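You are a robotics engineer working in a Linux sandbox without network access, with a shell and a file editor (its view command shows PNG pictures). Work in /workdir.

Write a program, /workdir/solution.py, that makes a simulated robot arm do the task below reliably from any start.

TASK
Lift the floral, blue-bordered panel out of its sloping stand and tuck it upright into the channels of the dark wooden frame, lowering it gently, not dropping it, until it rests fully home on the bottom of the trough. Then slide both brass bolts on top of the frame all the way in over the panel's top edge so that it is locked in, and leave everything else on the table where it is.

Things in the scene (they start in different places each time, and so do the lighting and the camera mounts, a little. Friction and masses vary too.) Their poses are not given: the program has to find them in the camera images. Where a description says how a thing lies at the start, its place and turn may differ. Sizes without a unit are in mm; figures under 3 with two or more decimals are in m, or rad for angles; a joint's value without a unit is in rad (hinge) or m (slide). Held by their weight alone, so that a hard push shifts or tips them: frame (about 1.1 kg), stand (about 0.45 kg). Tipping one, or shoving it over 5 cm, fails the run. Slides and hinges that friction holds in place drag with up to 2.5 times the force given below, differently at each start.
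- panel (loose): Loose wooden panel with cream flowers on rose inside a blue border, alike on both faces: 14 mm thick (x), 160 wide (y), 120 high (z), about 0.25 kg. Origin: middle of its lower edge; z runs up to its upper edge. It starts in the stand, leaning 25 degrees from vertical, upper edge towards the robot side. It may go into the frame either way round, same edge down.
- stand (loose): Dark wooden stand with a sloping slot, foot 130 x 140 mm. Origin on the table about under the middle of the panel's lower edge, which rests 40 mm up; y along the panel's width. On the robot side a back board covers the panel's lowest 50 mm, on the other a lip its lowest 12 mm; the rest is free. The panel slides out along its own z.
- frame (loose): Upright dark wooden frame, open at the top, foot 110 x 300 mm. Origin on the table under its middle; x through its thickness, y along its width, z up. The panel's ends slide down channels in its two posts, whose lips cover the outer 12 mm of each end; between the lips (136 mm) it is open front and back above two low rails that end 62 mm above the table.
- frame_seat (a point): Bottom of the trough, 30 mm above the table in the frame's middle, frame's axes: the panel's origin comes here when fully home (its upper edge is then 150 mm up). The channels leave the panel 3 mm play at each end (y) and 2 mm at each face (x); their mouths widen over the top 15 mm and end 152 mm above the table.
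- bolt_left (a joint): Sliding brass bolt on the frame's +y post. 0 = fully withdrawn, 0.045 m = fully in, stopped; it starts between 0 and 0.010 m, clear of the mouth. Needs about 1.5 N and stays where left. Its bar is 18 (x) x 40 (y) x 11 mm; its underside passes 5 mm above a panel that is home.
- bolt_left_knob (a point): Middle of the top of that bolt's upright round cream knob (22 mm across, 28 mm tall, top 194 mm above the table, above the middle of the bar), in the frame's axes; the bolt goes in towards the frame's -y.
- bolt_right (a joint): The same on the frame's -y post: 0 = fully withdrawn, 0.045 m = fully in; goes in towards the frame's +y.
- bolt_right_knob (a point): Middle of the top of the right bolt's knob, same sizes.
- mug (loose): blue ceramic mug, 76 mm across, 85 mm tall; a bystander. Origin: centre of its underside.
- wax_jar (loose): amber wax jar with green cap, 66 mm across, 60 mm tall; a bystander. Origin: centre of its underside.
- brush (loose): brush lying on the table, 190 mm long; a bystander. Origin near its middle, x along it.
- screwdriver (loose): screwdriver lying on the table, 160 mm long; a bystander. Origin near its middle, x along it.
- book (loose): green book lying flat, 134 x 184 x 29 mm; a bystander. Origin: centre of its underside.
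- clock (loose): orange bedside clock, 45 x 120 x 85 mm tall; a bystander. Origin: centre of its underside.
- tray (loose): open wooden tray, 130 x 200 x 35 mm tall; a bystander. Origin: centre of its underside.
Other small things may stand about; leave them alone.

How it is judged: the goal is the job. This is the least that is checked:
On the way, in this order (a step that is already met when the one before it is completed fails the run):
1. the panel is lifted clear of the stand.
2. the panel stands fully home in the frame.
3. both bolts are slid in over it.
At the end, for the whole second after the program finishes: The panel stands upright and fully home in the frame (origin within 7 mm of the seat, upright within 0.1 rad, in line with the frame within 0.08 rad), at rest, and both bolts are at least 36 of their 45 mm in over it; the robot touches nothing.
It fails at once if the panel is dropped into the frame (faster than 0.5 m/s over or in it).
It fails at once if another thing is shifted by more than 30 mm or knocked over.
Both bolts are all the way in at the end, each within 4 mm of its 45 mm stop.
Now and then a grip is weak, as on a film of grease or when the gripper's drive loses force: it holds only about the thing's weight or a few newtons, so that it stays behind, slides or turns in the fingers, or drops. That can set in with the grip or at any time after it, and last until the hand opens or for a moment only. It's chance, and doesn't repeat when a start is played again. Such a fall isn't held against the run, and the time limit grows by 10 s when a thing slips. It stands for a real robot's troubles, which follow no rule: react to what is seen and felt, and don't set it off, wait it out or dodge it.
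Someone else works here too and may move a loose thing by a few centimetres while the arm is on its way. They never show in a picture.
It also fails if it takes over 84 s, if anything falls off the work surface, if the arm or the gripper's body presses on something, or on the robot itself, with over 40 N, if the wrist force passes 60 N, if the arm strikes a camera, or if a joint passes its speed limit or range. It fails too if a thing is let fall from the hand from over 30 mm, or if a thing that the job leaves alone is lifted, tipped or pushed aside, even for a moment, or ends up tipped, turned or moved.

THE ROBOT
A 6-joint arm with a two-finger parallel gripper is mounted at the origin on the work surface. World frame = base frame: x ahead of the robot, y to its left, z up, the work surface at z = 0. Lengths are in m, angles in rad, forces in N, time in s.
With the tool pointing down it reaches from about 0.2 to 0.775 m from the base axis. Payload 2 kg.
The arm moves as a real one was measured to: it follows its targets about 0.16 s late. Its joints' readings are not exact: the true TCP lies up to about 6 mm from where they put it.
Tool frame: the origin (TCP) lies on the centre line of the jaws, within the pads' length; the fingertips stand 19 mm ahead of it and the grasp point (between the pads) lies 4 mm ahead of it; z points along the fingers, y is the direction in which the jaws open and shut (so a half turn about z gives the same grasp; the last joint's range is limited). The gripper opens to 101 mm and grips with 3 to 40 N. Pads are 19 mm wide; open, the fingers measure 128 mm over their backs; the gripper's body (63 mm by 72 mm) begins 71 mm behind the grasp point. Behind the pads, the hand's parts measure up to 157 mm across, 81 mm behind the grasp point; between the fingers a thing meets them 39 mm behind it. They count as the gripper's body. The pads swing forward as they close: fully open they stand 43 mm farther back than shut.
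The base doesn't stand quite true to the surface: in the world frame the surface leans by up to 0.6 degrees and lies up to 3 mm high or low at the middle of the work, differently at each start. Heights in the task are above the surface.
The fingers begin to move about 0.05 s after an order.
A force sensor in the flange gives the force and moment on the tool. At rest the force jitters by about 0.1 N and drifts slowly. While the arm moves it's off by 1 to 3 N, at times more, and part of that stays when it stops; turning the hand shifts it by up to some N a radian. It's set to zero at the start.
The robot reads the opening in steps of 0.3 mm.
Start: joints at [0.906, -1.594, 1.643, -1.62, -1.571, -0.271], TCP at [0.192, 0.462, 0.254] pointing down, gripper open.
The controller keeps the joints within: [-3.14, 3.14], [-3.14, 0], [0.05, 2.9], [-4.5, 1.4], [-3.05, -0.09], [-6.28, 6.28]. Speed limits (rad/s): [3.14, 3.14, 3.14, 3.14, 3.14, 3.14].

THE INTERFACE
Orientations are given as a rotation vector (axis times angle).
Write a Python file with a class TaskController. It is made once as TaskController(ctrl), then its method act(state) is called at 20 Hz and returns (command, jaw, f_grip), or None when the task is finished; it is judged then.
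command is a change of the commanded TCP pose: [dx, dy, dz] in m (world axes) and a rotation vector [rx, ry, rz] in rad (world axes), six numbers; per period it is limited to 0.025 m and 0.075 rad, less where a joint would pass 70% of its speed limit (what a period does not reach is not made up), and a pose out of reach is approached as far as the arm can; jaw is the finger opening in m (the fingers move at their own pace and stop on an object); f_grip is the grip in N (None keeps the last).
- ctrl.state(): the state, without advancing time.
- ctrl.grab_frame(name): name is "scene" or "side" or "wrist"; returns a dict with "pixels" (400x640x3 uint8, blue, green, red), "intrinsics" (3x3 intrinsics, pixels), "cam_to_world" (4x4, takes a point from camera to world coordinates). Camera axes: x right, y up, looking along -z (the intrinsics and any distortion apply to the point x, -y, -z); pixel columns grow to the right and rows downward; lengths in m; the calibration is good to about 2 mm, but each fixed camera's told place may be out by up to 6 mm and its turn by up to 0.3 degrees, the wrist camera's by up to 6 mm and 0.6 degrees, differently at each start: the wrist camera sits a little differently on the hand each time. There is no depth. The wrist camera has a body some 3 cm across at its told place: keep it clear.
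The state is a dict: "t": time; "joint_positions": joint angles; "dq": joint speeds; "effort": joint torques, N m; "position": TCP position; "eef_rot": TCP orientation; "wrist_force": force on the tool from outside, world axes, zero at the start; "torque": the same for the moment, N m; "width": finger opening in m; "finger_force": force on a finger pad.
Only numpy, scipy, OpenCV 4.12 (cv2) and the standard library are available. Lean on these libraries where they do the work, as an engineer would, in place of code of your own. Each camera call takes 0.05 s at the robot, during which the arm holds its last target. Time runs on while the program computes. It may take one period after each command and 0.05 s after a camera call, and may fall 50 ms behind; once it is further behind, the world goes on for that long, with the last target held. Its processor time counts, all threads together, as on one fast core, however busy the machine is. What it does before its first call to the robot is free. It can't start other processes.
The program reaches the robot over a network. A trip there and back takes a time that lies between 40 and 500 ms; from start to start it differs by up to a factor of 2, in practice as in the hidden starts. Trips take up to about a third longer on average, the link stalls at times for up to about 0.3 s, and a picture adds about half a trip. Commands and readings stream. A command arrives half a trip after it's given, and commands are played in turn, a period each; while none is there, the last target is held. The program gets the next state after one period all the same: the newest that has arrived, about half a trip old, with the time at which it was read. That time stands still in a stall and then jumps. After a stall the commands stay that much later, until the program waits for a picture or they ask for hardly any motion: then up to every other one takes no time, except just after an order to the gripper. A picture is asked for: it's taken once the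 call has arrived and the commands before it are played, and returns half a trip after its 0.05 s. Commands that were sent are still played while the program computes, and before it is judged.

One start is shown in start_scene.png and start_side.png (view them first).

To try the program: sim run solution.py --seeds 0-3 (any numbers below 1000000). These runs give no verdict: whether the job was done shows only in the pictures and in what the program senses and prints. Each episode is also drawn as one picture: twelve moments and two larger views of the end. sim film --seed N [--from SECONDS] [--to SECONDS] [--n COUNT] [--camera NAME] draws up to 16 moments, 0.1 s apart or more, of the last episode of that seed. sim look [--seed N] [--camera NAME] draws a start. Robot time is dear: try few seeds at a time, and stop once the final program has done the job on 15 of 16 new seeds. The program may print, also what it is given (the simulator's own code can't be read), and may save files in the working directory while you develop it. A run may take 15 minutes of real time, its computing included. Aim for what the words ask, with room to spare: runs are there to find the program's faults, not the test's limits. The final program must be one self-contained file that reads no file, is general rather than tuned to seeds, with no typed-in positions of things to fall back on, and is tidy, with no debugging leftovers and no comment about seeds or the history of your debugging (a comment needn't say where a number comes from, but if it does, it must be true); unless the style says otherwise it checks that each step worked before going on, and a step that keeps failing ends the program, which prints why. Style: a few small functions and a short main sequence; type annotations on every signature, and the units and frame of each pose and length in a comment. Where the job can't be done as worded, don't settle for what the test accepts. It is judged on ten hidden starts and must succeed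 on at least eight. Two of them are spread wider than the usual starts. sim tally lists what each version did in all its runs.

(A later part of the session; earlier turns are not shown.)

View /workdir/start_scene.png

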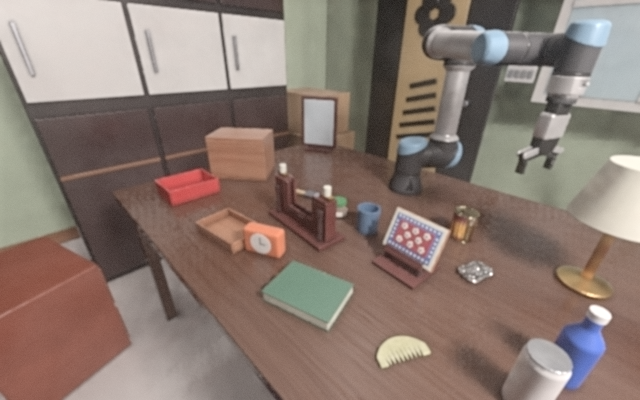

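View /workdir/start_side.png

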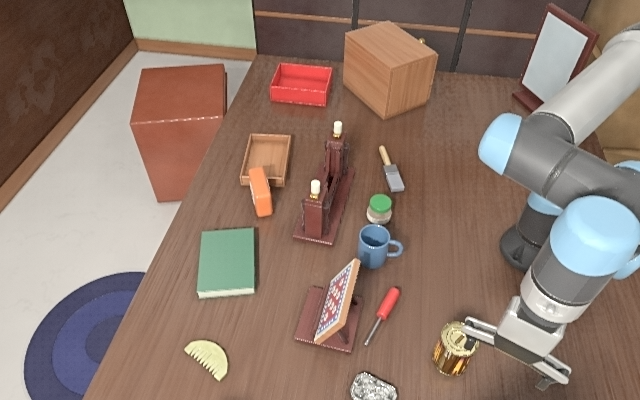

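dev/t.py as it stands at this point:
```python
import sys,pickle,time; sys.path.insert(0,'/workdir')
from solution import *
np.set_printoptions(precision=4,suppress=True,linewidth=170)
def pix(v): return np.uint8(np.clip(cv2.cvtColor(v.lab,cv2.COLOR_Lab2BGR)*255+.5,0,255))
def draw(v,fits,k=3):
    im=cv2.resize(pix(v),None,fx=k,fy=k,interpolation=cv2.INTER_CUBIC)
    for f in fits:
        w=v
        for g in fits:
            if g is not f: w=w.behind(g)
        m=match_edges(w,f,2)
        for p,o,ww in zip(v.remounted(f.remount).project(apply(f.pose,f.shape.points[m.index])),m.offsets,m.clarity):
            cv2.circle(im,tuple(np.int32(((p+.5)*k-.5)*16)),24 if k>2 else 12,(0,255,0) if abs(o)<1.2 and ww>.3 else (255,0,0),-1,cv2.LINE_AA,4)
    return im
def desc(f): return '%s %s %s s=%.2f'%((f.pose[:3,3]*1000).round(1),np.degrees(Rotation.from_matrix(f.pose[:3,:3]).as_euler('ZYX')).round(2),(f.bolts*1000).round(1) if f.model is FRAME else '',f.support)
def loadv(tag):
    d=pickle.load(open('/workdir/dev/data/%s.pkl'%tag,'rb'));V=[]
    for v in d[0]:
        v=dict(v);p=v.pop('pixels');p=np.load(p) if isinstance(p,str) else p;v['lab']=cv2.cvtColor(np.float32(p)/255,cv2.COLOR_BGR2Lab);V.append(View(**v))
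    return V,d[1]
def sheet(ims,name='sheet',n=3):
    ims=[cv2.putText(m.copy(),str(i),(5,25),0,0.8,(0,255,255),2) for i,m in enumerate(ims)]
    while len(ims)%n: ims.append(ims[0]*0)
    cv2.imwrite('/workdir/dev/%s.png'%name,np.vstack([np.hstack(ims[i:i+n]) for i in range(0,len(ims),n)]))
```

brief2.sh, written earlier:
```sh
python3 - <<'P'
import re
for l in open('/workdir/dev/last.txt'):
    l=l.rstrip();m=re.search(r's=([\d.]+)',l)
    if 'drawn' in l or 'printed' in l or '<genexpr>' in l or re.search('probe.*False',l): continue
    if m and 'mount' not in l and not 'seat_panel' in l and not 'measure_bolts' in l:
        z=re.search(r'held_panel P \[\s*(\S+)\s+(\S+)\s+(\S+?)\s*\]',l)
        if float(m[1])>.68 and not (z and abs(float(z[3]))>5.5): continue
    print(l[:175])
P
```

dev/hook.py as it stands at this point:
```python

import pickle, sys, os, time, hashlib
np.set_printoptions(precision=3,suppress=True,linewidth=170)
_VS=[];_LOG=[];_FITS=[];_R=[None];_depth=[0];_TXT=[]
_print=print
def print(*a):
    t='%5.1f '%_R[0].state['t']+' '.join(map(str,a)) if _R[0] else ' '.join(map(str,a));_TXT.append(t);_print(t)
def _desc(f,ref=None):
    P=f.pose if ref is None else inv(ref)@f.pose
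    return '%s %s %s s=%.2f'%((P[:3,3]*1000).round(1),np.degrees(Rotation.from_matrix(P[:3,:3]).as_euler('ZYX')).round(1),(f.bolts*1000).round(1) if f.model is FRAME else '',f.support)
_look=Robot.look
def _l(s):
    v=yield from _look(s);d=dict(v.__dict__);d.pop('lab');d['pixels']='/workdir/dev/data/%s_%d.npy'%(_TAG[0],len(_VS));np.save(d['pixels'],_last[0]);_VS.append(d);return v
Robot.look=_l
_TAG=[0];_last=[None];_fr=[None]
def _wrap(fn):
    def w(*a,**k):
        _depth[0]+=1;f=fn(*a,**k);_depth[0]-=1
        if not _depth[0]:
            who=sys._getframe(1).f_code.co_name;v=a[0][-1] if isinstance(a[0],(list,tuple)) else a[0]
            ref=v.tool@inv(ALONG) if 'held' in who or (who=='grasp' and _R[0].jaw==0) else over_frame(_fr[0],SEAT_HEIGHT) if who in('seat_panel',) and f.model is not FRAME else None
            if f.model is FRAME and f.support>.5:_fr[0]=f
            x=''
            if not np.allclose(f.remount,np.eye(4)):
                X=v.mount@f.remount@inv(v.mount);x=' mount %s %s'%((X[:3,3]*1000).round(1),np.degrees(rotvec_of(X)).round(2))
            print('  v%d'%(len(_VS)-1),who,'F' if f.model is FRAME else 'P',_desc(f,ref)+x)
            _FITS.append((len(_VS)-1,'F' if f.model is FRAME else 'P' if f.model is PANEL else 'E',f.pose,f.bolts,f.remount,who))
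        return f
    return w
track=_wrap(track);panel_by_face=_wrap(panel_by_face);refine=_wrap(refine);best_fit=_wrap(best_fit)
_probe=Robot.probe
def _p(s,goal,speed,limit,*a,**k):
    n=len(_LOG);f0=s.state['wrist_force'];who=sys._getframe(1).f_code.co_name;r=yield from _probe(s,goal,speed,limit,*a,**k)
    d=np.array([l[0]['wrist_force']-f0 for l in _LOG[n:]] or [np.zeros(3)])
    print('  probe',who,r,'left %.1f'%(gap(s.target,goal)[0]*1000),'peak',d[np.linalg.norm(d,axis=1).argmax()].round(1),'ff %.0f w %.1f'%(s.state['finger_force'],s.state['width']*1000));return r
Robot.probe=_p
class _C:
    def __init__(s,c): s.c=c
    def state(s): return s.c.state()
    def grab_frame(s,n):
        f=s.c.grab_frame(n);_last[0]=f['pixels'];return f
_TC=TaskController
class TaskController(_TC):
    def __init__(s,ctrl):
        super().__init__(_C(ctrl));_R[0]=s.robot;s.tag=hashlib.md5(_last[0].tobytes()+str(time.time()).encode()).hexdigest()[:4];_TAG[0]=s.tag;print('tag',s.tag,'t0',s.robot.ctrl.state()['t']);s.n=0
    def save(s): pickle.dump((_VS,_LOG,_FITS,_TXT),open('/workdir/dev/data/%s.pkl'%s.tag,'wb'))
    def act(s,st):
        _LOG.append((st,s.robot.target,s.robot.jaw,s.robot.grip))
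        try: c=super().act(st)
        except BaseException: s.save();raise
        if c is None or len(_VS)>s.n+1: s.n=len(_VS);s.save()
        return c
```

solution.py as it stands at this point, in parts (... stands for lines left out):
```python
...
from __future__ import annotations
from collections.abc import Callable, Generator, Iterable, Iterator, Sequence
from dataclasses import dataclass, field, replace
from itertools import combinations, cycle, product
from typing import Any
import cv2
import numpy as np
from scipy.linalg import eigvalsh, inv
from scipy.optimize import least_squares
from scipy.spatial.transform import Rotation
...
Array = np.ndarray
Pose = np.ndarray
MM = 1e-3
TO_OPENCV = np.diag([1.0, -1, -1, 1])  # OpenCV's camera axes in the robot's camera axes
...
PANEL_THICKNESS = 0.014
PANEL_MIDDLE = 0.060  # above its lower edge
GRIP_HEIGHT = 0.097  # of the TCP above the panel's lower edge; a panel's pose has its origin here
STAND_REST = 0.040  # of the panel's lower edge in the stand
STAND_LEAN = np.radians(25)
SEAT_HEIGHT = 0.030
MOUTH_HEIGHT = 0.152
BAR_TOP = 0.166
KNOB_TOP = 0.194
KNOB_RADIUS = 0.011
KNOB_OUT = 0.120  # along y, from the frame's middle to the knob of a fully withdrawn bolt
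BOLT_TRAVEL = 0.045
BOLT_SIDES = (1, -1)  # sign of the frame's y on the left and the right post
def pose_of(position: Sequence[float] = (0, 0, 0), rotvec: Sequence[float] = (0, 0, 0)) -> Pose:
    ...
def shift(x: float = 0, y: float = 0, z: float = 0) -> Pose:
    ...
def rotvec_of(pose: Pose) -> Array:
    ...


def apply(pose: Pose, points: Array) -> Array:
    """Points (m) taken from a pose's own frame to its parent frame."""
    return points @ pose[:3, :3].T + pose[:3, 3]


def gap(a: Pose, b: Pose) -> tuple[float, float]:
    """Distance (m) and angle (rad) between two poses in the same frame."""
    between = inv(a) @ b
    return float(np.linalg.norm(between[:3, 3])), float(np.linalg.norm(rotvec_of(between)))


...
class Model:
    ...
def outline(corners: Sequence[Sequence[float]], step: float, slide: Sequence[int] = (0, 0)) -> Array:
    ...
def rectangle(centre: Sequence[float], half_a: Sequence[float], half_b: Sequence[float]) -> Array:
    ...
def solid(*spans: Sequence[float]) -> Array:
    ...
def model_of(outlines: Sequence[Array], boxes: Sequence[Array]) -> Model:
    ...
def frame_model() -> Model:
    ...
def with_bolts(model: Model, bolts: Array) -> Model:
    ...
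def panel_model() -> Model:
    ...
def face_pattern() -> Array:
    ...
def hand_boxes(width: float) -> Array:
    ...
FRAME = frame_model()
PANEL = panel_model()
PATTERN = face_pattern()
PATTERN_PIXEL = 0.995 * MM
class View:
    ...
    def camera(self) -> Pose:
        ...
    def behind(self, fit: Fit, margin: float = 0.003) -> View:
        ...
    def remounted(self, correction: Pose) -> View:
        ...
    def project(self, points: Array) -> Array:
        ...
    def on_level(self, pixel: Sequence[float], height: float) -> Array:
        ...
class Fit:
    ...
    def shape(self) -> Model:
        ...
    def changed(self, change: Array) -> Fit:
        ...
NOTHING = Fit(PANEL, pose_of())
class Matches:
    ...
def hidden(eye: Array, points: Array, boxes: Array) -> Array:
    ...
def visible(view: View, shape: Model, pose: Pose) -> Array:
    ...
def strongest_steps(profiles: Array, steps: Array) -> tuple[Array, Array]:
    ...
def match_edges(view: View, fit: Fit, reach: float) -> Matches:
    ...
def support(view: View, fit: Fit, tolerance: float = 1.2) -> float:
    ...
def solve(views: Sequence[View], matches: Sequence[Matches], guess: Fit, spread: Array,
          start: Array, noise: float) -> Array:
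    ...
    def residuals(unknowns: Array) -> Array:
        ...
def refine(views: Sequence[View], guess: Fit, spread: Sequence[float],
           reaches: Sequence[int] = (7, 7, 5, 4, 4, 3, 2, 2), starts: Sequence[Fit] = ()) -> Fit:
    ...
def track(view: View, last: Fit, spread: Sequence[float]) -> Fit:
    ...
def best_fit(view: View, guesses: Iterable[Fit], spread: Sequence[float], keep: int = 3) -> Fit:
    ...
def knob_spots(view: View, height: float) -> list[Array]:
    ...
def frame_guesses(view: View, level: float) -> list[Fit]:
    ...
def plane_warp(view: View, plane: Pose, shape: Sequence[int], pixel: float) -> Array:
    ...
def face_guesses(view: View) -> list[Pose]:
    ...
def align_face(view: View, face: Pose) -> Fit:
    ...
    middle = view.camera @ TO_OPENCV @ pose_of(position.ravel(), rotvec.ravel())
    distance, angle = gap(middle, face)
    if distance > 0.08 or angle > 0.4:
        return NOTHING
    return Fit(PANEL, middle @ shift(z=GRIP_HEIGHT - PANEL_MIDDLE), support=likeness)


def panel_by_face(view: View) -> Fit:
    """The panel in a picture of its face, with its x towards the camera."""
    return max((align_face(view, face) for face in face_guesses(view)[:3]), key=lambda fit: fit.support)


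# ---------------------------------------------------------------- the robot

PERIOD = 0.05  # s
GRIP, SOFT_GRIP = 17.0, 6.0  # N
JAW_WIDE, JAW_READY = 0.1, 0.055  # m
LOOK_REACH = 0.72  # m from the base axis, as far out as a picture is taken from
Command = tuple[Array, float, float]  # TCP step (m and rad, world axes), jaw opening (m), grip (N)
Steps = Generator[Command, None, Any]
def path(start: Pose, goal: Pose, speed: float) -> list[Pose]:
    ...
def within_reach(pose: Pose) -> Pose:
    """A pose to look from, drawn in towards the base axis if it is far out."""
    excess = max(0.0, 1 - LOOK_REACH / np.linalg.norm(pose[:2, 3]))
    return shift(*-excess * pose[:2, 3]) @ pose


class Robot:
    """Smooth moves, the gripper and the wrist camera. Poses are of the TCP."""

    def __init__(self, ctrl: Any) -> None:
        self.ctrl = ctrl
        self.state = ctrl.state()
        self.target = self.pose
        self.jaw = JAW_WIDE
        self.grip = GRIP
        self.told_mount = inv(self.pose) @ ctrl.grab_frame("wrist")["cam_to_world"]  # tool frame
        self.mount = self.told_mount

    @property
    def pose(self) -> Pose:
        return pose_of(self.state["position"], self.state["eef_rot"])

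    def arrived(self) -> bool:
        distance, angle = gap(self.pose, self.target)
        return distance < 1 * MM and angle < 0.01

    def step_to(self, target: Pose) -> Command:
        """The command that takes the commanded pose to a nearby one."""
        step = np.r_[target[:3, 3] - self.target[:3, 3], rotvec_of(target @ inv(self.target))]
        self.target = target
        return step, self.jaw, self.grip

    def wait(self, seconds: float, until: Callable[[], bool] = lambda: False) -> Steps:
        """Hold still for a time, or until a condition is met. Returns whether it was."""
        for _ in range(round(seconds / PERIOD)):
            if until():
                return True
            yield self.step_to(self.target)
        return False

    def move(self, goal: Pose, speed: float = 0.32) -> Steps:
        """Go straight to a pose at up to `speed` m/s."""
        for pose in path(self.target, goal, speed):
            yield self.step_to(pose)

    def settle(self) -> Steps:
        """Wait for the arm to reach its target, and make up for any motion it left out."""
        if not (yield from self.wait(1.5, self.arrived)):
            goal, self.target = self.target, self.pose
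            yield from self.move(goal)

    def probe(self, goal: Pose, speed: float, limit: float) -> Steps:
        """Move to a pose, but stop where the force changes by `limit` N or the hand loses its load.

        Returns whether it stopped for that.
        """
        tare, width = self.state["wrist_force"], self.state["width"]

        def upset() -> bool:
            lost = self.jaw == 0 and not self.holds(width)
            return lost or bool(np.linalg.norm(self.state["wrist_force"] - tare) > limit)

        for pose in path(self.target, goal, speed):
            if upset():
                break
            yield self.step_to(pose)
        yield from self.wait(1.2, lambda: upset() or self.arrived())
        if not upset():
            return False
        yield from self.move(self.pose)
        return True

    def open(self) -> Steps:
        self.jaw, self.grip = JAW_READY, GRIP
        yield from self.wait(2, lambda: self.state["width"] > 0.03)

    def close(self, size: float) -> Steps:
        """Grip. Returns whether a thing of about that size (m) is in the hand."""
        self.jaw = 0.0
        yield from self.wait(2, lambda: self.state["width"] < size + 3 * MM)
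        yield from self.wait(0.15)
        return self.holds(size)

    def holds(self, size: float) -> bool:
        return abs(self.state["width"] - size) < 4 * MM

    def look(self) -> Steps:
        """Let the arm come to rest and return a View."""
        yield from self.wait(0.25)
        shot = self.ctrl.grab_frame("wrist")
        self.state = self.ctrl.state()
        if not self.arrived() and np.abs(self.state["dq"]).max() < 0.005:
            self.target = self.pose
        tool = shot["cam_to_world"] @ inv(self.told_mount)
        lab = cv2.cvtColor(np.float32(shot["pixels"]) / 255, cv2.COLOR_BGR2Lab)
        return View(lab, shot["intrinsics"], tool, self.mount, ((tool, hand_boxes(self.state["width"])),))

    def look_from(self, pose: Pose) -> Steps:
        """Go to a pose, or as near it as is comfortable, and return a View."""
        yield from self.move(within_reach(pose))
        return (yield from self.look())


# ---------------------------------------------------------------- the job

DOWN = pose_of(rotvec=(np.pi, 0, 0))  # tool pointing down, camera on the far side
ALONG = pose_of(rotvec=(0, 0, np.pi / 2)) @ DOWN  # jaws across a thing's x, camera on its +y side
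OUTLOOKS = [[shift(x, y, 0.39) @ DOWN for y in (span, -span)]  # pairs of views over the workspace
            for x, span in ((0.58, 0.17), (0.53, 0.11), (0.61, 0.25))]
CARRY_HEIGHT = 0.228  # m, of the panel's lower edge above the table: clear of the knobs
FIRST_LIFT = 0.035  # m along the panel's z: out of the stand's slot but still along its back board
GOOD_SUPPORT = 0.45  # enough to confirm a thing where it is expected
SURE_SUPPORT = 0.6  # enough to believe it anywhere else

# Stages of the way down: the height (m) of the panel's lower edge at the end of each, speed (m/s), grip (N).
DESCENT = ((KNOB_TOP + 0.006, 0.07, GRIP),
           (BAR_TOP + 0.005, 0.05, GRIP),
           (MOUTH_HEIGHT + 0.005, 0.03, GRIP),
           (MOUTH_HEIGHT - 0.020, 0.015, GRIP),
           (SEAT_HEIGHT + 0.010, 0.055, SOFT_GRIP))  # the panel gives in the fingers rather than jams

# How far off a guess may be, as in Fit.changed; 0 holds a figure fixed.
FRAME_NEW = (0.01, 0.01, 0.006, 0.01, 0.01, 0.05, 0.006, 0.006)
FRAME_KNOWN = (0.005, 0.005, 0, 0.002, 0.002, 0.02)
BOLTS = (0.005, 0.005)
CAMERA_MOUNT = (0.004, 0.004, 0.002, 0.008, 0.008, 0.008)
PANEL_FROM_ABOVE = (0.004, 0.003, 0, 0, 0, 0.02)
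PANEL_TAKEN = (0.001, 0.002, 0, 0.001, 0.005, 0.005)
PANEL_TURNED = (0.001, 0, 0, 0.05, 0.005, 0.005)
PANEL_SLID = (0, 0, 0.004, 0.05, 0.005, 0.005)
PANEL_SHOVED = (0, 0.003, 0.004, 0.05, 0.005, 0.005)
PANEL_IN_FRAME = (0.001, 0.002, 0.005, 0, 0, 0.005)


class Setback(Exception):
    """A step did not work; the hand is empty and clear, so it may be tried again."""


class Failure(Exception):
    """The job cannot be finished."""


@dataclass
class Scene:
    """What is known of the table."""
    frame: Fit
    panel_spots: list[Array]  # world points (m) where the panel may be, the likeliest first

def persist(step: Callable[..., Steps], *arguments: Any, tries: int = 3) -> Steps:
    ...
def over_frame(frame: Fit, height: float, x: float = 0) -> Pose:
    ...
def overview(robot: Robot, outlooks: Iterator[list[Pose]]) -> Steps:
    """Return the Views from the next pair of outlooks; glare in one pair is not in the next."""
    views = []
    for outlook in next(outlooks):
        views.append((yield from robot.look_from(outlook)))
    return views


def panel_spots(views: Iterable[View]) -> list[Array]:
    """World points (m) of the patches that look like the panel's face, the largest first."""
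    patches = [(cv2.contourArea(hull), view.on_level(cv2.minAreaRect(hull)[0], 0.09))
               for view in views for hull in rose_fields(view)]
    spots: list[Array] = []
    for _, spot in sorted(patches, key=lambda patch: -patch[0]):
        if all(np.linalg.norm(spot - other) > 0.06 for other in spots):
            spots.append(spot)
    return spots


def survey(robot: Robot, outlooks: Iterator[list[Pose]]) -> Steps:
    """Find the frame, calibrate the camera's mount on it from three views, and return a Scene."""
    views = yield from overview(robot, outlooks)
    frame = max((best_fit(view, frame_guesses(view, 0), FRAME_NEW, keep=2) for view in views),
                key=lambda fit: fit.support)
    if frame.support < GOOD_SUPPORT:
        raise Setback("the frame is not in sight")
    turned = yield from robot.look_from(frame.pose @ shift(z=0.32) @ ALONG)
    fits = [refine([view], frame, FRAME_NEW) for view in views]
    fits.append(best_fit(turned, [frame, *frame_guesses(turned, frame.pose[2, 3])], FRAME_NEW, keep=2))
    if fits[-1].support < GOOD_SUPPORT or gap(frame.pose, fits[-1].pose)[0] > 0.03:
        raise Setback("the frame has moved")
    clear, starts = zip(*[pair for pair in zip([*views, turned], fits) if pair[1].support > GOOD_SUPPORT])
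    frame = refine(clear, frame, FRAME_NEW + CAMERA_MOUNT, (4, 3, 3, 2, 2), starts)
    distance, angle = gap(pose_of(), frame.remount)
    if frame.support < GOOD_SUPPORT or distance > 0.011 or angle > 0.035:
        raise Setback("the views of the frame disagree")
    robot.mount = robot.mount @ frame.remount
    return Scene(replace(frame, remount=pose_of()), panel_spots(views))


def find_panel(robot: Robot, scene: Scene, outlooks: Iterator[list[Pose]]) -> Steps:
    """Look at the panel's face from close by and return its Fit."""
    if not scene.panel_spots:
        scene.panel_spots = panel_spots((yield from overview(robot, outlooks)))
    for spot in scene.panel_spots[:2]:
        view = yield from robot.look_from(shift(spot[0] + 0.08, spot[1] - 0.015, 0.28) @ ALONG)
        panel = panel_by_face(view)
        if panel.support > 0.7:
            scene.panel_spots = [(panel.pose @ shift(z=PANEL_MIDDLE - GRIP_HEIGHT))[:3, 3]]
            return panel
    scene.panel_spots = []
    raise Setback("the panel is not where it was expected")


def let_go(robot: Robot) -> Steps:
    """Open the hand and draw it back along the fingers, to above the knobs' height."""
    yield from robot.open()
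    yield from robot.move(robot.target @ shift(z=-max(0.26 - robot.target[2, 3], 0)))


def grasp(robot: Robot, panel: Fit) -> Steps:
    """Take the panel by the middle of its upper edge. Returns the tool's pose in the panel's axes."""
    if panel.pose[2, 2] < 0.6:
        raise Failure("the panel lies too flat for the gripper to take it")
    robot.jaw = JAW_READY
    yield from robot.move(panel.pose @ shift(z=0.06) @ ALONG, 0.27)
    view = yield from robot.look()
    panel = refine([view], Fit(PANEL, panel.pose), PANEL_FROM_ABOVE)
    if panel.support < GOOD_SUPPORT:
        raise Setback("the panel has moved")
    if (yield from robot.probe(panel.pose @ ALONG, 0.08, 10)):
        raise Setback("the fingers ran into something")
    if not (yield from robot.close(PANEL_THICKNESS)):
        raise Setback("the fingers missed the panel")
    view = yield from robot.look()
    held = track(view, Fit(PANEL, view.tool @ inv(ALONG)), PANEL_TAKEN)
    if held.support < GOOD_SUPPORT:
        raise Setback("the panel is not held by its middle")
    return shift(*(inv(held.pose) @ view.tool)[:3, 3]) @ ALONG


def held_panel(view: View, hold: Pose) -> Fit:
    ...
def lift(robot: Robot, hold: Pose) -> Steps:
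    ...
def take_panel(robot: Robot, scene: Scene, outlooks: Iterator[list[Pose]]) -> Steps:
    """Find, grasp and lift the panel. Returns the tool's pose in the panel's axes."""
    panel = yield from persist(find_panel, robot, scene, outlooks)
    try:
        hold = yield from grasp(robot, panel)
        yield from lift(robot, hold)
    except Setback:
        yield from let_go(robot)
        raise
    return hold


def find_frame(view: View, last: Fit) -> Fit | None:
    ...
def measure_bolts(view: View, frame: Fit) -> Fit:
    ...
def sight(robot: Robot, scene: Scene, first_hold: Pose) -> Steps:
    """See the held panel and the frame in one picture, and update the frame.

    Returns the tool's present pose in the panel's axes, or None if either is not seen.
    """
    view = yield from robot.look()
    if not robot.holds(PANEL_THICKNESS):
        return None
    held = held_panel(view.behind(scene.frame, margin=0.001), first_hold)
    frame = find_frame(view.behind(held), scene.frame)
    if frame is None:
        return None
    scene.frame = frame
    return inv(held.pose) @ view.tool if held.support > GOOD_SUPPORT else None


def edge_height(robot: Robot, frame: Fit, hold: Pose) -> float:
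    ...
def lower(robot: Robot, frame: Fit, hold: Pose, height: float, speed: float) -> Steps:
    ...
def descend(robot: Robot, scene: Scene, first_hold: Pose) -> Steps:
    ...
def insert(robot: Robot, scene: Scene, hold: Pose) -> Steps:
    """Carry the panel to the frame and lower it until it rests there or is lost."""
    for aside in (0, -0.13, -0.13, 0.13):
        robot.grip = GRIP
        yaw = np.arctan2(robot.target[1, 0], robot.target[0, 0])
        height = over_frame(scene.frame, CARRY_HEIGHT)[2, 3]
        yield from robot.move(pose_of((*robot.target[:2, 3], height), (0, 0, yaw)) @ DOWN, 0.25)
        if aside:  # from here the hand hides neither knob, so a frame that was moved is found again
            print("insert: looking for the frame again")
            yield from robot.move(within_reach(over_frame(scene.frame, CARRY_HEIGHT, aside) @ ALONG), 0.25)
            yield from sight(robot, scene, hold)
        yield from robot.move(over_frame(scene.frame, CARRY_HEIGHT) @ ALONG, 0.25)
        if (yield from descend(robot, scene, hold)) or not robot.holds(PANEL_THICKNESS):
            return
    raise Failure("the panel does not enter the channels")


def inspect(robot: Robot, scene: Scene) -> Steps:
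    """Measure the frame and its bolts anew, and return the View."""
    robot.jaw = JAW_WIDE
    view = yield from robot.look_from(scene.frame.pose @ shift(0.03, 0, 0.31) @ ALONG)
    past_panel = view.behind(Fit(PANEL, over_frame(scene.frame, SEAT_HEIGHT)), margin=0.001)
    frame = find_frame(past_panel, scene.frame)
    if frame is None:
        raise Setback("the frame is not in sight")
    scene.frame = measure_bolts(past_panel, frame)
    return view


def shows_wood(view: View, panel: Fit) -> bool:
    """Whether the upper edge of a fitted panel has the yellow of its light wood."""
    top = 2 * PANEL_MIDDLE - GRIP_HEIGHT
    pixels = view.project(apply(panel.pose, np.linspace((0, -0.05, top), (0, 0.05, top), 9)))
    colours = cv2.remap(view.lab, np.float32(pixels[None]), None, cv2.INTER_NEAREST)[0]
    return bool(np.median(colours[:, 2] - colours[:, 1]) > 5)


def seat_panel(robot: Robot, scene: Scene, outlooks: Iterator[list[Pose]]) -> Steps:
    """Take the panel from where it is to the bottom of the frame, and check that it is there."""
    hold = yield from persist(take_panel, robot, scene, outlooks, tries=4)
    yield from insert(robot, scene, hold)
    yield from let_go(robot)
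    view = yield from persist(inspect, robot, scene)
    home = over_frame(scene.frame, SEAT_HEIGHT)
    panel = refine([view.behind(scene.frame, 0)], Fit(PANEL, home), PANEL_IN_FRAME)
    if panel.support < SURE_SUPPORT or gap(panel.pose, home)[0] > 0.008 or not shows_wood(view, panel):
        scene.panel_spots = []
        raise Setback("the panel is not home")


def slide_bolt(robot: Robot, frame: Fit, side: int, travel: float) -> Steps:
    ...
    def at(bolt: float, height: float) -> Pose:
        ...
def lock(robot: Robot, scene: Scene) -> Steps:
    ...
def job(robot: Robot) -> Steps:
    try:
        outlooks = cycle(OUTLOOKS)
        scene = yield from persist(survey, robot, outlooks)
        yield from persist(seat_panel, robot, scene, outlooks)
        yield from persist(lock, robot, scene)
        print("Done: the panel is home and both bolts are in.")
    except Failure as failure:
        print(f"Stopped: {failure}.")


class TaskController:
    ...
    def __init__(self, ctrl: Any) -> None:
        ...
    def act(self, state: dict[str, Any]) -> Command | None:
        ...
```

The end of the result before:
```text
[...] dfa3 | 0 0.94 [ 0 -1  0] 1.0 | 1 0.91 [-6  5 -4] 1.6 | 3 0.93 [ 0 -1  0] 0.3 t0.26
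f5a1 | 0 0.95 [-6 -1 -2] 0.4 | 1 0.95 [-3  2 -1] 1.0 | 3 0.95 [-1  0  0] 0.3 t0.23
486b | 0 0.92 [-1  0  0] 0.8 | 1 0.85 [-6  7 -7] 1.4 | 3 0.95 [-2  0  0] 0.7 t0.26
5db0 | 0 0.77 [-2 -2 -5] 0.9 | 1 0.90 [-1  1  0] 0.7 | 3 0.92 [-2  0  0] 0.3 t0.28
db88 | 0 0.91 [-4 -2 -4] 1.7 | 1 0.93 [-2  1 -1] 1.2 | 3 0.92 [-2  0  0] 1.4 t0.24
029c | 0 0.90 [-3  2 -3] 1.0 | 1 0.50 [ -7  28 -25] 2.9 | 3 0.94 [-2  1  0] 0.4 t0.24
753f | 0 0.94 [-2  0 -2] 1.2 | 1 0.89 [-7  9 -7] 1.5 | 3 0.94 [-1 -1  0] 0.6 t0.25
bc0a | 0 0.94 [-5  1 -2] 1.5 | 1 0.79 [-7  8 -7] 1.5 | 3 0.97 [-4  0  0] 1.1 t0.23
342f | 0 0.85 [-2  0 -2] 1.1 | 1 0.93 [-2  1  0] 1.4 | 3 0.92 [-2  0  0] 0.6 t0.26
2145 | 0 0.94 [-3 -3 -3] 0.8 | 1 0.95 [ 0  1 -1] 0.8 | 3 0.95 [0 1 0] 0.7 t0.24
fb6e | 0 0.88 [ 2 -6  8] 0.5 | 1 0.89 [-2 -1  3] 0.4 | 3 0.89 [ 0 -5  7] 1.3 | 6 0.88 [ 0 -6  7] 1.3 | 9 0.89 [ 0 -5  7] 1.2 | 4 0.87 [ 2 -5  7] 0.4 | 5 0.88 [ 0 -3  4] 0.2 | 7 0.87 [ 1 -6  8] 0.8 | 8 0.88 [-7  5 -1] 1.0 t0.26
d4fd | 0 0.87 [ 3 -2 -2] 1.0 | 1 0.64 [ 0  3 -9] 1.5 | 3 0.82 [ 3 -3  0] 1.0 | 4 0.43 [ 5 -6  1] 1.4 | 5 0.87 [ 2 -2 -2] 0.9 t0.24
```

```bash
cd /workdir && python3 - <<'E'
s=open('solution.py').read()
def rep(a,b,n=1):
    global s
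    assert s.count(a)==n,(a,s.count(a))
    s=s.replace(a,b)
s=s.replace("TO_OPENCV","OPENCV_AXES")
rep("    panel_spots: list[Array]  # world points (m) where the panel may be, the likeliest first\n","    panel: Fit  # in its stand; NOTHING if it has to be sought\n")
a=s.index("def panel_spots(");b=s.index("def survey(")
s=s[:a]+s[b:]
rep('''def panel_by_face(view: View) -> Fit:
    """The panel in a picture of its face, with its x towards the camera."""
    return max((align_face(view, face) for face in face_guesses(view)[:3]), key=lambda fit: fit.support)
''','''def panel_by_face(*views: View) -> Fit:
    """The panel, with its x towards the camera, from the best picture of its face; or NOTHING."""
    fits = [align_face(view, face) for view in views for face in face_guesses(view)[:3]]
    return max((fit for fit in fits if fit.support > 0.7), key=lambda fit: fit.support, default=NOTHING)
''')
rep('''    return Scene(replace(frame, remount=pose_of()), panel_spots(views))
''','''    panel = panel_by_face(*(view.remounted(frame.remount) for view in views))
    return Scene(replace(frame, remount=pose_of()), panel)
''')
a=s.index("def find_panel(");b=s.index("def let_go(")
s=s[:a]+'''def find_panel(robot: Robot, scene: Scene, outlooks: Iterator[list[Pose]]) -> Steps:
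    """Measure the panel anew, by looking at its face from close by."""
    if scene.panel is NOTHING:
        scene.panel = panel_by_face(*(yield from overview(robot, outlooks)))
    if scene.panel is not NOTHING:
        view = yield from robot.look_from(upright(scene.panel.pose, 0.28) @ shift(0.095, -0.015) @ ALONG)
        scene.panel = panel_by_face(view)
    if scene.panel is NOTHING:
        raise Setback("the panel is not to be seen in the stand")


'''+s[b:]
rep('''def gap(a: Pose''','''def upright(pose: Pose, height: float) -> Pose:
    """A pose taken straight up or down to a height (m), and with no turn but its heading."""
    return pose_of((*pose[:2, 3], height), (0, 0, np.arctan2(pose[1, 0], pose[0, 0])))


def gap(a: Pose''')
rep('''        yaw = np.arctan2(robot.target[1, 0], robot.target[0, 0])
        height = over_frame(scene.frame, CARRY_HEIGHT)[2, 3]
        yield from robot.move(pose_of((*robot.target[:2, 3], height), (0, 0, yaw)) @ DOWN, 0.25)
''','''        yield from robot.move(upright(robot.target, over_frame(scene.frame, CARRY_HEIGHT)[2, 3]) @ DOWN, 0.25)
''')
rep('''    if panel.pose[2, 2] < 0.6:
        raise Failure("the panel lies too flat for the gripper to take it")
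''','')
rep("    panel = yield from persist(find_panel, robot, scene, outlooks)\n","    yield from persist(find_panel, robot, scene, outlooks)\n")
rep("grasp(robot, panel)","grasp(robot, scene.panel)")
rep("        scene.panel_spots = []\n","        scene.panel = NOTHING\n")
rep('''    if frame is None:
        return None
    scene.frame = frame
''','''    if frame is None or np.abs(frame.bolts - scene.frame.bolts).max() > 0.01:
        return None
    scene.frame = frame
''')
open('solution.py','w').write(s)
h=open('dev/hook.py').read()
print('panel_by_face' in h)
E
grep -n "panel_spots" solution.py; cd dev; cat > t21.py <<'E'
from t import *
import re
for tag in dict.fromkeys(re.findall(r'tag (\w+)',open('runs.log').read())):
    try: d=pickle.load(open('data/%s.pkl'%tag,'rb'));V,L=loadv(tag)
    except Exception: continue
    s=tag;top=.023
    def col(v,P):
        px=v.project(apply(P,np.linspace((0,-.05,top),(0,.05,top),9)));return np.median(cv2.remap(v.lab,np.float32(px[None]),None,0)[0],0).round()
    F=[x for x in d[2] if x[5]=='survey'][-1]
    s+=' empty %s'%col(replace(V[F[0]],mount=V[-1].mount),F[2]@shift(z=.127))
    for x in d[2]:
        if x[5]=='seat_panel': s+=' home %s'%col(V[x[0]],x[2])
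    v=V[F[0]];v=replace(v,mount=V[-1].mount)
    for j in (0,1,F[0]):
        v=replace(V[j],mount=V[-1].mount);s+=' |'
        for sd,b in zip((1,-1),F[3]):
            p=v.project(apply(F[2],np.array([[0,sd*(.12-b),.19]])))[0]
            if (p>15).all() and (p<(625,385)).all():
                x,y=p.astype(int);w=v.lab[y-14:y+15,x-14:x+15];m=w[...,1]<.4*w[...,2];s+=' L%.0f b%.0f'%(v.lab[y,x,0],w[...,2][m].max() if m.any() else 0)
    print(s.replace('.',''))
E
python3 t21.py
```

```text
True
3005 empty [14  6  5] | L97 b18 L97 b33 | L97 b15 | L96 b30 L96 b15
c23f empty [14  5  4] | L66 b15 L55 b37 | L78 b4 | L97 b29 L97 b9
fcd2 empty [18  7  5] | L97 b37 L96 b14 | L97 b20 L97 b34 | L97 b33 L97 b10
6e74 empty [20  9  7] | L97 b38 L97 b22 | L97 b31 L97 b35 | L97 b29 L97 b13
df89 empty [14  6  4] | L97 b30 L97 b35 | L97 b18 | L97 b29 L97 b11
c922 empty [14  9  6] | L97 b22 L97 b36 | L97 b23 | L97 b30 L97 b11
f984 empty [16  7  6] | L97 b16 | L97 b29 L97 b25 | L97 b29 L97 b9
90cb empty [25 10  7] | L97 b27 L97 b30 | L97 b17 | L97 b28 L97 b15
Traceback (most recent call last):
  File "/workdir/dev/t21.py", line 9, in <module>
    F=[x for x in d[2] if x[5]=='survey'][-1]
      ~~~~~~~~~~~~~~~~~~~~~~~~~~~~~~~~~~~^^^^
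IndexError: list index out of range
```

```bash
cd /workdir/dev; sed -i "s/^    s=tag;top=.023/    if not any(x[5]=='seat_panel' for x in d[2]): continue\n    s=tag;top=.023/" t21.py; python3 t21.py
```

```text
b967 empty [12  6  4] home [70 12 24] | L97 b23 L97 b30 | L97 b15 | L97 b33 L97 b11
7c46 empty [19  6  5] home [79 11 25] | L97 b37 L96 b17 | L97 b20 L97 b35 | L97 b33 L97 b15
be0c empty [17  8  5] home [73 12 24] | L97 b16 | L97 b28 L97 b25 | L97 b31 L97 b11
869d empty [13  6  4] home [68 14 28] | L97 b25 L96 b34 | L97 b23 | L97 b32 L97 b18
77e2 empty [6 4 3] home [60 14 25] | L97 b25 L97 b34 | L97 b17 | L96 b27 L96 b16
058b empty [36 13  8] home [34 10  7] | L97 b31 L97 b36 | L97 b26 | L97 b28 L97 b17
74c4 empty [22  9  7] home [73 12 26] | L97 b29 L97 b36 | L97 b18 | L97 b31 L97 b15
677c empty [21  8  6] home [80 10 28] | L97 b22 L97 b35 | L97 b16 | L97 b33 L97 b14
fcbd empty [36 13  8] home [82  8 26] | L97 b31 L97 b36 | L97 b25 | L97 b28 L97 b14
498f empty [37 10  7] home [72 13 25] | L97 b35 L97 b13 | L97 b14 L97 b33 | L97 b35 L96 b15
31c5 empty [20  7  6] home [71 14 26] | L97 b25 | L97 b29 L97 b36 | L96 b35 L95 b15
984b empty [14  7  5] home [70 11 22] | L96 b18 | L97 b33 L97 b31 | L97 b32 L97 b13
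d240 empty [23 11  7] home [82  9 26] | L97 b18 L97 b35 | L97 b19 | L97 b31 L97 b13
73aa empty [27  8  6] home [77 11 23] | L97 b34 L97 b20 | L97 b24 L97 b33 | L97 b31 L97 b13
89db empty [28  9  6] home [85  7 27] | L97 b35 L97 b37 | L98 b26 L97 b32 | L97 b34 L97 b22
8aee empty [18  9  7] home [82  9 27] | L97 b30 | L97 b32 L97 b32 | L97 b34 L97 b18
6736 empty [8 6 4] home [83 10 25] | L97 b19 L97 b37 | L97 b14 | L97 b32 L97 b16
dfa3 empty [14  8  5] home [82  8 26] | L97 b18 | L97 b31 L97 b26 | L97 b33 L97 b14
f5a1 empty [16 13  9] home [79 11 29] | L97 b25 L97 b28 | L97 b17 | L97 b32 L97 b13
486b empty [14  7  5] home [82  8 26] | L97 b28 L97 b12 | L97 b23 L97 b33 | L97 b32 L97 b14
5db0 empty [21 10  7] home [87  3 28] | L97 b34 L97 b36 | L97 b31 | L97 b33 L97 b12
db88 empty [8 5 3] home [76 11 26] | L97 b20 L97 b36 | L97 b20 | L97 b33 L97 b12
029c empty [17  8  6] home [78 12 28] | L97 b36 L97 b16 | L97 b21 L97 b34 | L97 b33 L97 b12
753f empty [16  6  5] home [78 11 28] | L97 b27 | L97 b28 L97 b34 | L97 b32 L97 b16
bc0a empty [11  4  2] home [68 16 27] | L97 b36 L97 b14 | L97 b20 L97 b36 | L96 b28 L95 b15
4a58 empty [14  6  5] home [73 12 24] | L97 b23 L97 b35 | L97 b22 | L97 b32 L97 b16
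2145 empty [29 12  8] home [74 13 27] | L97 b22 L97 b35 | L97 b14 | L97 b34 L97 b13
```

```bash
cd /workdir && python3 - <<'E'
h=open('dev/hook.py').read()
h=h.replace("v=a[0][-1] if isinstance(a[0],(list,tuple)) else a[0]","v=a[0][-1] if isinstance(a[0],(list,tuple)) else a[0]")
open('dev/hook.py','w').write(h)
E
cat solution.py dev/hook.py dev/hook2.py > dev/dbg.py; sim run dev/dbg.py --seeds 33-36 2>&1 | tee -a dev/runs.log > dev/last.txt;  bash dev/brief2.sh; grep -E "find_panel|grasp P|FAULT" dev/last.txt
```

```text
seed 33: ran (65.63 s, 3.59 s of it while the program computed)
  peaks (forces smoothed over 0.04 s; joint_speed as a share of its limit): {'wrist_N': 20.61, 'joint_speed': 0.45}
      0.0 tag 379e t0 0.2417
      8.4   v2 survey F [ 521.3 -262.7    0.6] [-10.6   0.1  -0.3] [6.8 3.9] s=0.80 mount [-5.4 -0.1 -1.9] [ 0.05 -0.07  0.36]
     27.8 FAULT (0.012, 0.012)
     29.2   probe lower True left 20.4 peak [-1.  -4.7  9.9] ff 17 w 13.8
     29.8 insert: looking for the frame again
     31.5   v11 find_frame F [ 521.7 -263.6    0.7] [-10.7   0.1  -0.5] [6.8 3.9] s=0.67
     33.3   v12 find_frame F [ 521.3 -261.4    0.6] [-10.6   0.2  -1.1] [6.8 3.9] s=0.62
     42.4   v16 find_frame F [ 522.8 -262.4    0.6] [-10.6  -0.1  -1.2] [6.8 3.9] s=0.65
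     46.4   probe descend True left 7.7 peak [-2.2  5.6 19.3] ff 8 w 13.8
     47.0   v17 find_frame F [ 523.3 -262.5    0.6] [-10.6  -0.2  -1.2] [6.8 3.9] s=0.49
     49.5   v18 measure_bolts F [ 521.3 -265.1    0.7] [-10.5  -0.1  -1.5] [4.2 3.9] s=0.86
     49.5   v18 seat_panel P [-1.5  1.5 -0.9] [-0.6  0.   0. ]  s=0.77
     64.0   v19 measure_bolts F [ 520.7 -264.5    0.7] [-10.4  -0.1  -1.2] [45.4 44.6] s=0.85
     64.0 Done: the panel is home and both bolts are in.
seed 34: ran (67.68 s, 3.39 s of it while the program computed)
  peaks (forces smoothed over 0.04 s; joint_speed as a share of its limit): {'wrist_N': 45.06, 'joint_speed': 0.4}
      0.0 tag acab t0 0.3083
      8.8   v2 survey F [ 488.  -120.2   -0.8] [ 3.7 -0.2  0. ] [1.4 9.3] s=0.79 mount [2.4 1.9 0.6] [0.31 0.21 0.9 ]
     28.9 FAULT (0.016, 0)
     30.1   probe lower True left 20.7 peak [-1.9  2.  16.2] ff 18 w 13.8
     30.9 insert: looking for the frame again
     47.0   probe descend True left 6.2 peak [-2.7  1.9 18.3] ff 8 w 13.8
     50.2   v18 measure_bolts F [ 487.7 -119.7   -0.8] [ 3.8 -0.1  0.1] [1.8 9.1] s=0.85
     50.2   v18 seat_panel P [-1.1  0.4  1.9] [0.2 0.  0. ]  s=0.81
     66.1   v19 measure_bolts F [ 487.8 -120.6   -0.8] [ 3.8 -0.1 -0. ] [44.8 45.2] s=0.82
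     66.1 Done: the panel is home and both bolts are in.
seed 35: ran (81.0 s, 7.64 s of it while the program computed)
  peaks (forces smoothed over 0.04 s; joint_speed as a share of its limit): {'wrist_N': 17.38, 'joint_speed': 0.58}; upsets: ['frame was moved 22 mm at 8.4 s']
      0.0 tag 2d30 t0 0.3083
      8.9   v2 survey F [ 485.1 -200.5   -8.2] [-1.6 -0.2  0. ] [8.6 9. ] s=0.82 mount [15.8  7.6  6.4] [-0.41  0.3   1.  ]
      8.9 survey: the views of the frame disagree
     17.8   v5 survey F [ 475.6 -212.7   -2.9] [-1.6 -0.   0.1] [8.6 9.2] s=0.82 mount [ 3.9 -1.   1.3] [-0.27  0.16  1.07]
     23.6   v7 grasp P [508.1 108.  126.6] [-19.  -24.4  -0.3]  s=0.68
     37.3 FAULT (0, 0.013)
     38.9   probe lower True left 15.8 peak [ 0.2 -4.9  5.2] ff 16 w 13.8
     39.6 insert: looking for the frame again
     41.3   v14 held_panel P [ 0.6 -0.1  8.8] [-0.6 -0.5 -2.7]  s=0.53
     41.3   v14 held_panel P [  0.6  -0.2 -23.8] [-0.8  0.   7.8]  s=0.63
     41.3   v14 held_panel P [0.6 1.  7.6] [-0.4 -0.5 -3.5]  s=0.70
     41.3   v14 held_panel P [ 0.1  0.5 -0. ] [-0.3 -0.7 -3.4]  s=0.65
     43.4   v15 held_panel P [ 0.6 -0.1  9.7] [-1.  -0.5  0.5]  s=0.56
     43.4   v15 held_panel P [ 0.6 -1.1  7.7] [-1.2 -0.4  5.3]  s=0.84
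     43.4   v15 held_panel P [ 0.4 -0.4  0. ] [-1.  -0.6  4.6]  s=0.58
     46.1   v16 held_panel P [ 0.6 -0.1  9.4] [-0.9 -0.5  0.5]  s=0.49
     46.1   v16 held_panel P [0.6 0.9 8.8] [-0.6 -0.6 -3.3]  s=0.59
     46.1   v16 held_panel P [0.6 3.8 8.6] [-0.4 -0.6 -5.1]  s=0.59
     46.1   v16 find_frame F [ 476.4 -212.7   -2.9] [-1.7 -0.3  0. ] [8.6 9.2] s=0.66
     49.3   v17 held_panel P [ 0.6 -0.1  1.9] [-0.3 -0.6 -0.2]  s=0.37
     49.3   v17 find_frame F [ 476.2 -211.4   -2.9] [-1.9 -0.3 -0. ] [8.6 9.2] s=0.66
     51.9   v18 held_panel P [ 0.6 -0.1  4.5] [-0.5 -0.6  0.1]  s=0.46
     51.9   v18 held_panel P [ 0.6 -1.1  7.9] [-1.2 -0.4  5.2]  s=0.83
     51.9   v18 held_panel P [ 0.3 -0.4  0. ] [-1.  -0.6  4.5]  s=0.64
     51.9   v18 find_frame F [ 476.5 -213.2   -2.9] [-1.8 -0.3 -0. ] [8.6 9.2] s=0.56
     55.4   v19 held_panel P [ 0.6 -0.1  3.9] [-0.5 -0.6  0.4]  s=0.64
     55.4   v19 held_panel P [ 0.6 -3.8 -9.9] [-0.1 -0.5  6.2]  s=0.76
     55.4   v19 find_frame F [ 476.7 -213.    -2.9] [-1.9 -0.5 -0. ] [8.6 9.2] s=0.56
     60.9   v20 held_panel P [ 0.6 -0.1  8. ] [-0.6 -0.5  2.3]  s=0.87
     60.9   v20 find_frame F [ 477.2 -213.5   -2.9] [-1.8 -0.4  0. ] [8.6 9.2] s=0.55
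     63.5   v21 find_frame F [ 475.4 -211.9   -2.9] [-1.8  0.1 -0. ] [8.6 9.2] s=0.67
     63.5   v21 measure_bolts F [ 475.2 -211.9   -2.9] [-1.7  0.1 -0. ] [1.6 8.9] s=0.84
     63.5   v21 seat_panel P [-1.2  1.5  1.1] [-0.4  0.   0. ]  s=0.91
     79.4   v22 measure_bolts F [ 475.4 -212.6   -2.9] [-2.   0.1 -0. ] [44.9 45.5] s=0.82
     79.4 Done: the panel is home and both bolts are in.
seed 36: ran (80.05 s, 9.99 s of it while the program computed)
  peaks (forces smoothed over 0.04 s; joint_speed as a share of its limit): {'wrist_N': 15.35, 'joint_speed': 0.46}
      0.0 tag 356e t0 0.1917
      8.5   v2 survey F [ 483.2 -241.1    1.4] [ 5.4  0.3 -0.2] [1.1 0.5] s=0.85 mount [-1.  -2.4 -0.5] [-0.12 -0.28  0.89]
     26.4 FAULT (0.012, 0.012)
     28.0   probe lower True left 15.7 peak [ 0.9 -4.7 11.8] ff 17 w 13.4
     28.7 insert: looking for the frame again
     30.2   v11 held_panel P [0.2 0.2 4.9] [-0.2  0.1 -1.8]  s=0.68
     32.0   v12 held_panel P [0.2 0.2 4.5] [-0.5 -0.8 -1.7]  s=0.67
     32.0   v12 held_panel P [  0.2   0.1 -11.1] [-0.7 -0.8 11.5]  s=0.81
     34.5   v13 held_panel P [0.2 0.2 1.6] [-0.4 -0.8 -0.5]  s=0.61
     34.5   v13 held_panel P [0.2 0.6 7.2] [-0.6 -0.8 -2.8]  s=0.69
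     34.5   v13 held_panel P [0.2 0.7 7.7] [-0.6 -0.8 -2.8]  s=0.69
     41.7   probe lower True left 3.1 peak [ 1.  -4.1  6. ] ff 16 w 13.4
     42.5 insert: looking for the frame again
     44.0   v16 held_panel P [0.2 0.2 7.5] [-0.1 -0.5 -2.8]  s=0.35
     44.0   v16 held_panel P [ 0.2  1.3 10.4] [-0.  -0.1 -4.7]  s=0.67
     46.0   v17 held_panel P [0.2 0.2 6.5] [-0.2 -1.  -2.9]  s=0.45
     46.0   v17 held_panel P [ 0.6 -2.3 -0.1] [-0.5 -0.6 13.8]  s=0.50
     48.9   v18 held_panel P [ 0.2  0.2 11.7] [-0.6 -0.9 -2.2]  s=0.61
     48.9   v18 held_panel P [0.2 0.6 7.8] [-0.3 -0.9 -2.9]  s=0.62
     48.9   v18 held_panel P [0.2 1.8 9.7] [-0.4 -0.9 -3.2]  s=0.66
     52.4   v19 held_panel P [0.2 0.2 5.4] [-0.6 -0.9  1.5]  s=0.47
     52.4   v19 held_panel P [ 0.6 -2.3 -0.1] [-0.5 -0.6 13.8]  s=0.50
     55.0   v20 held_panel P [0.2 0.2 5.2] [-0.2 -1.  -2.8]  s=0.39
     55.0   v20 held_panel P [0.2 0.6 6.3] [-0.3 -0.9 -2.9]  s=0.64
     55.0   v20 held_panel P [0.2 1.4 9. ] [-0.1 -0.9 -8. ]  s=0.66
     55.0   v20 held_panel P [ 0.   0.2 -0. ] [-0.2 -1.  -2.9]  s=0.64
     59.6   v21 held_panel P [0.2 0.2 2.7] [-0.2 -0.9 -1. ]  s=0.63
     59.6   v21 held_panel P [  0.2   0.1 -10. ] [-0.4 -0.7  1. ]  s=0.70
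     59.6   v21 held_panel P [  0.2   9.7 -27.2] [-0.8 -0.3 16.5]  s=0.70
     59.6   v21 held_panel P [-0.2  0.2 -0. ] [-0.2 -1.1 -0.7]  s=0.64
     59.6   v21 find_frame F [ 483.7 -237.9    1.3] [ 5.3 -0.  -1.2] [1.1 0.5] s=0.67
     61.8   probe lower True left 55.7 peak [-3.3 -0.2 17.2] ff 7 w 13.8
     62.8 insert: looking for the frame again
     64.4   v22 held_panel P [ 0.2  0.2 10.1] [-0.  -0.8  2.4]  s=0.14
     64.4   v22 held_panel P [  0.2   3.8 -20.4] [ 0.2 -0.4 27.4]  s=0.30
     64.4   v22 held_panel P [ 0.2 10.9 -9.6] [-0.2 -0.3 30.9]  s=0.68
     64.4   v22 find_frame F [ 483.1 -243.5    1.5] [ 5.9  0.2 -1.2] [1.1 0.5] s=0.29
     67.3   v23 held_panel P [0.2 0.2 8.8] [ 0.  -0.8  2.2]  s=0.15
     67.3   v23 held_panel P [ 0.2 -0.4  1.9] [-0.1 -0.8 19.3]  s=0.40
     67.3   v23 held_panel P [ 0.2 10.9 -9.9] [-0.1 -0.4 31. ]  s=0.65
     71.2   v24 held_panel P [ 0.2  0.2 13.1] [-0.3 -0.6  2.5]  s=0.20
     71.2   v24 held_panel P [ 0.2 -0.5  2. ] [-0.1 -0.8 19.2]  s=0.61
     71.2   v24 held_panel P [0.2 0.7 2.5] [-0.2 -0.7 20.2]  s=0.59
     71.2   v24 held_panel P [0.  0.2 0.1] [-0.1 -0.8 18.8]  s=0.53
     74.5   v25 held_panel P [0.2 0.2 5.7] [ 0.1 -0.8  2.3]  s=0.16
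     74.5   v25 held_panel P [ 0.2 -0.5  2. ] [-0.1 -0.8 19.2]  s=0.61
     74.5   v25 held_panel P [ 0.2 -0.2  5. ] [-0.2 -0.8 18.8]  s=0.60
     74.5   v25 held_panel P [-0.1  0.2  0.1] [-0.2 -0.9 20.2]  s=0.52
     74.5   v25 find_frame F [ 482.6 -224.3    1.3] [ 5.4  0.3 -0.2] [-0.2  0.6] s=0.47
     76.6   v26 held_panel P [0.2 0.2 5.5] [ 0.1 -0.8  2.3]  s=0.16
     76.6   v26 held_panel P [ 0.2 -0.5  2. ] [-0.1 -0.8 19.2]  s=0.57
     76.6   v26 held_panel P [ 0.2 -0.2  5.5] [-0.2 -0.8 18.8]  s=0.56
     76.6   v26 held_panel P [-0.   0.2  0.1] [-0.1 -0.9 20.2]  s=0.51
     76.6   v26 find_frame F [ 483.  -224.5    1.3] [ 5.4  0.1 -0.3] [-0.2  0.6] s=0.59
     78.6   probe lower True left 12.2 peak [ 1.2 -3.7  7.9] ff 18 w 13.4
     78.6 Stopped: the panel does not enter the channels.
4 run
     11.8   v3 find_panel P [628.3 198.9 127.5] [-17.3 -24.1  -0.6]  s=0.90
     14.1   v4 grasp P [630.7 199.  128.5] [-17.1 -24.1  -0.7]  s=0.81
     16.9   v5 grasp P [ 0.8 -0.  -0. ] [-0.3 -0.5  0.1]  s=0.94
     27.8 FAULT (0.012, 0.012)
     12.4   v3 find_panel P [650.9 182.5 127.8] [ 11.2 -24.6  -0.4]  s=0.87
     14.7   v4 grasp P [652.5 183.4 128.6] [ 11.1 -24.6  -0.4]  s=0.87
     17.8   v5 grasp P [ 0.4 -0.5 -0. ] [-0.3 -0.4  0. ]  s=0.92
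     28.9 FAULT (0.016, 0)
     21.1   v6 find_panel P [504.2 107.9 124.9] [-19.7 -24.4   0. ]  s=0.95
     23.6   v7 grasp P [508.1 108.  126.6] [-19.  -24.4  -0.3]  s=0.68
     26.5   v8 grasp P [ 0.6 -0.2  0. ] [-0.6 -0.9  0. ]  s=0.87
     37.3 FAULT (0, 0.013)
     11.7   v3 find_panel P [590.6  85.7 127.3] [  7.8 -24.3  -0.3]  s=0.95
     14.0   v4 grasp P [593.6  85.6 128.6] [  8.8 -24.3  -0.7]  s=0.78
     16.5   v5 grasp P [0.3 0.2 0. ] [-0.9 -1.   0.1]  s=0.92
     26.4 FAULT (0.012, 0.012)
```

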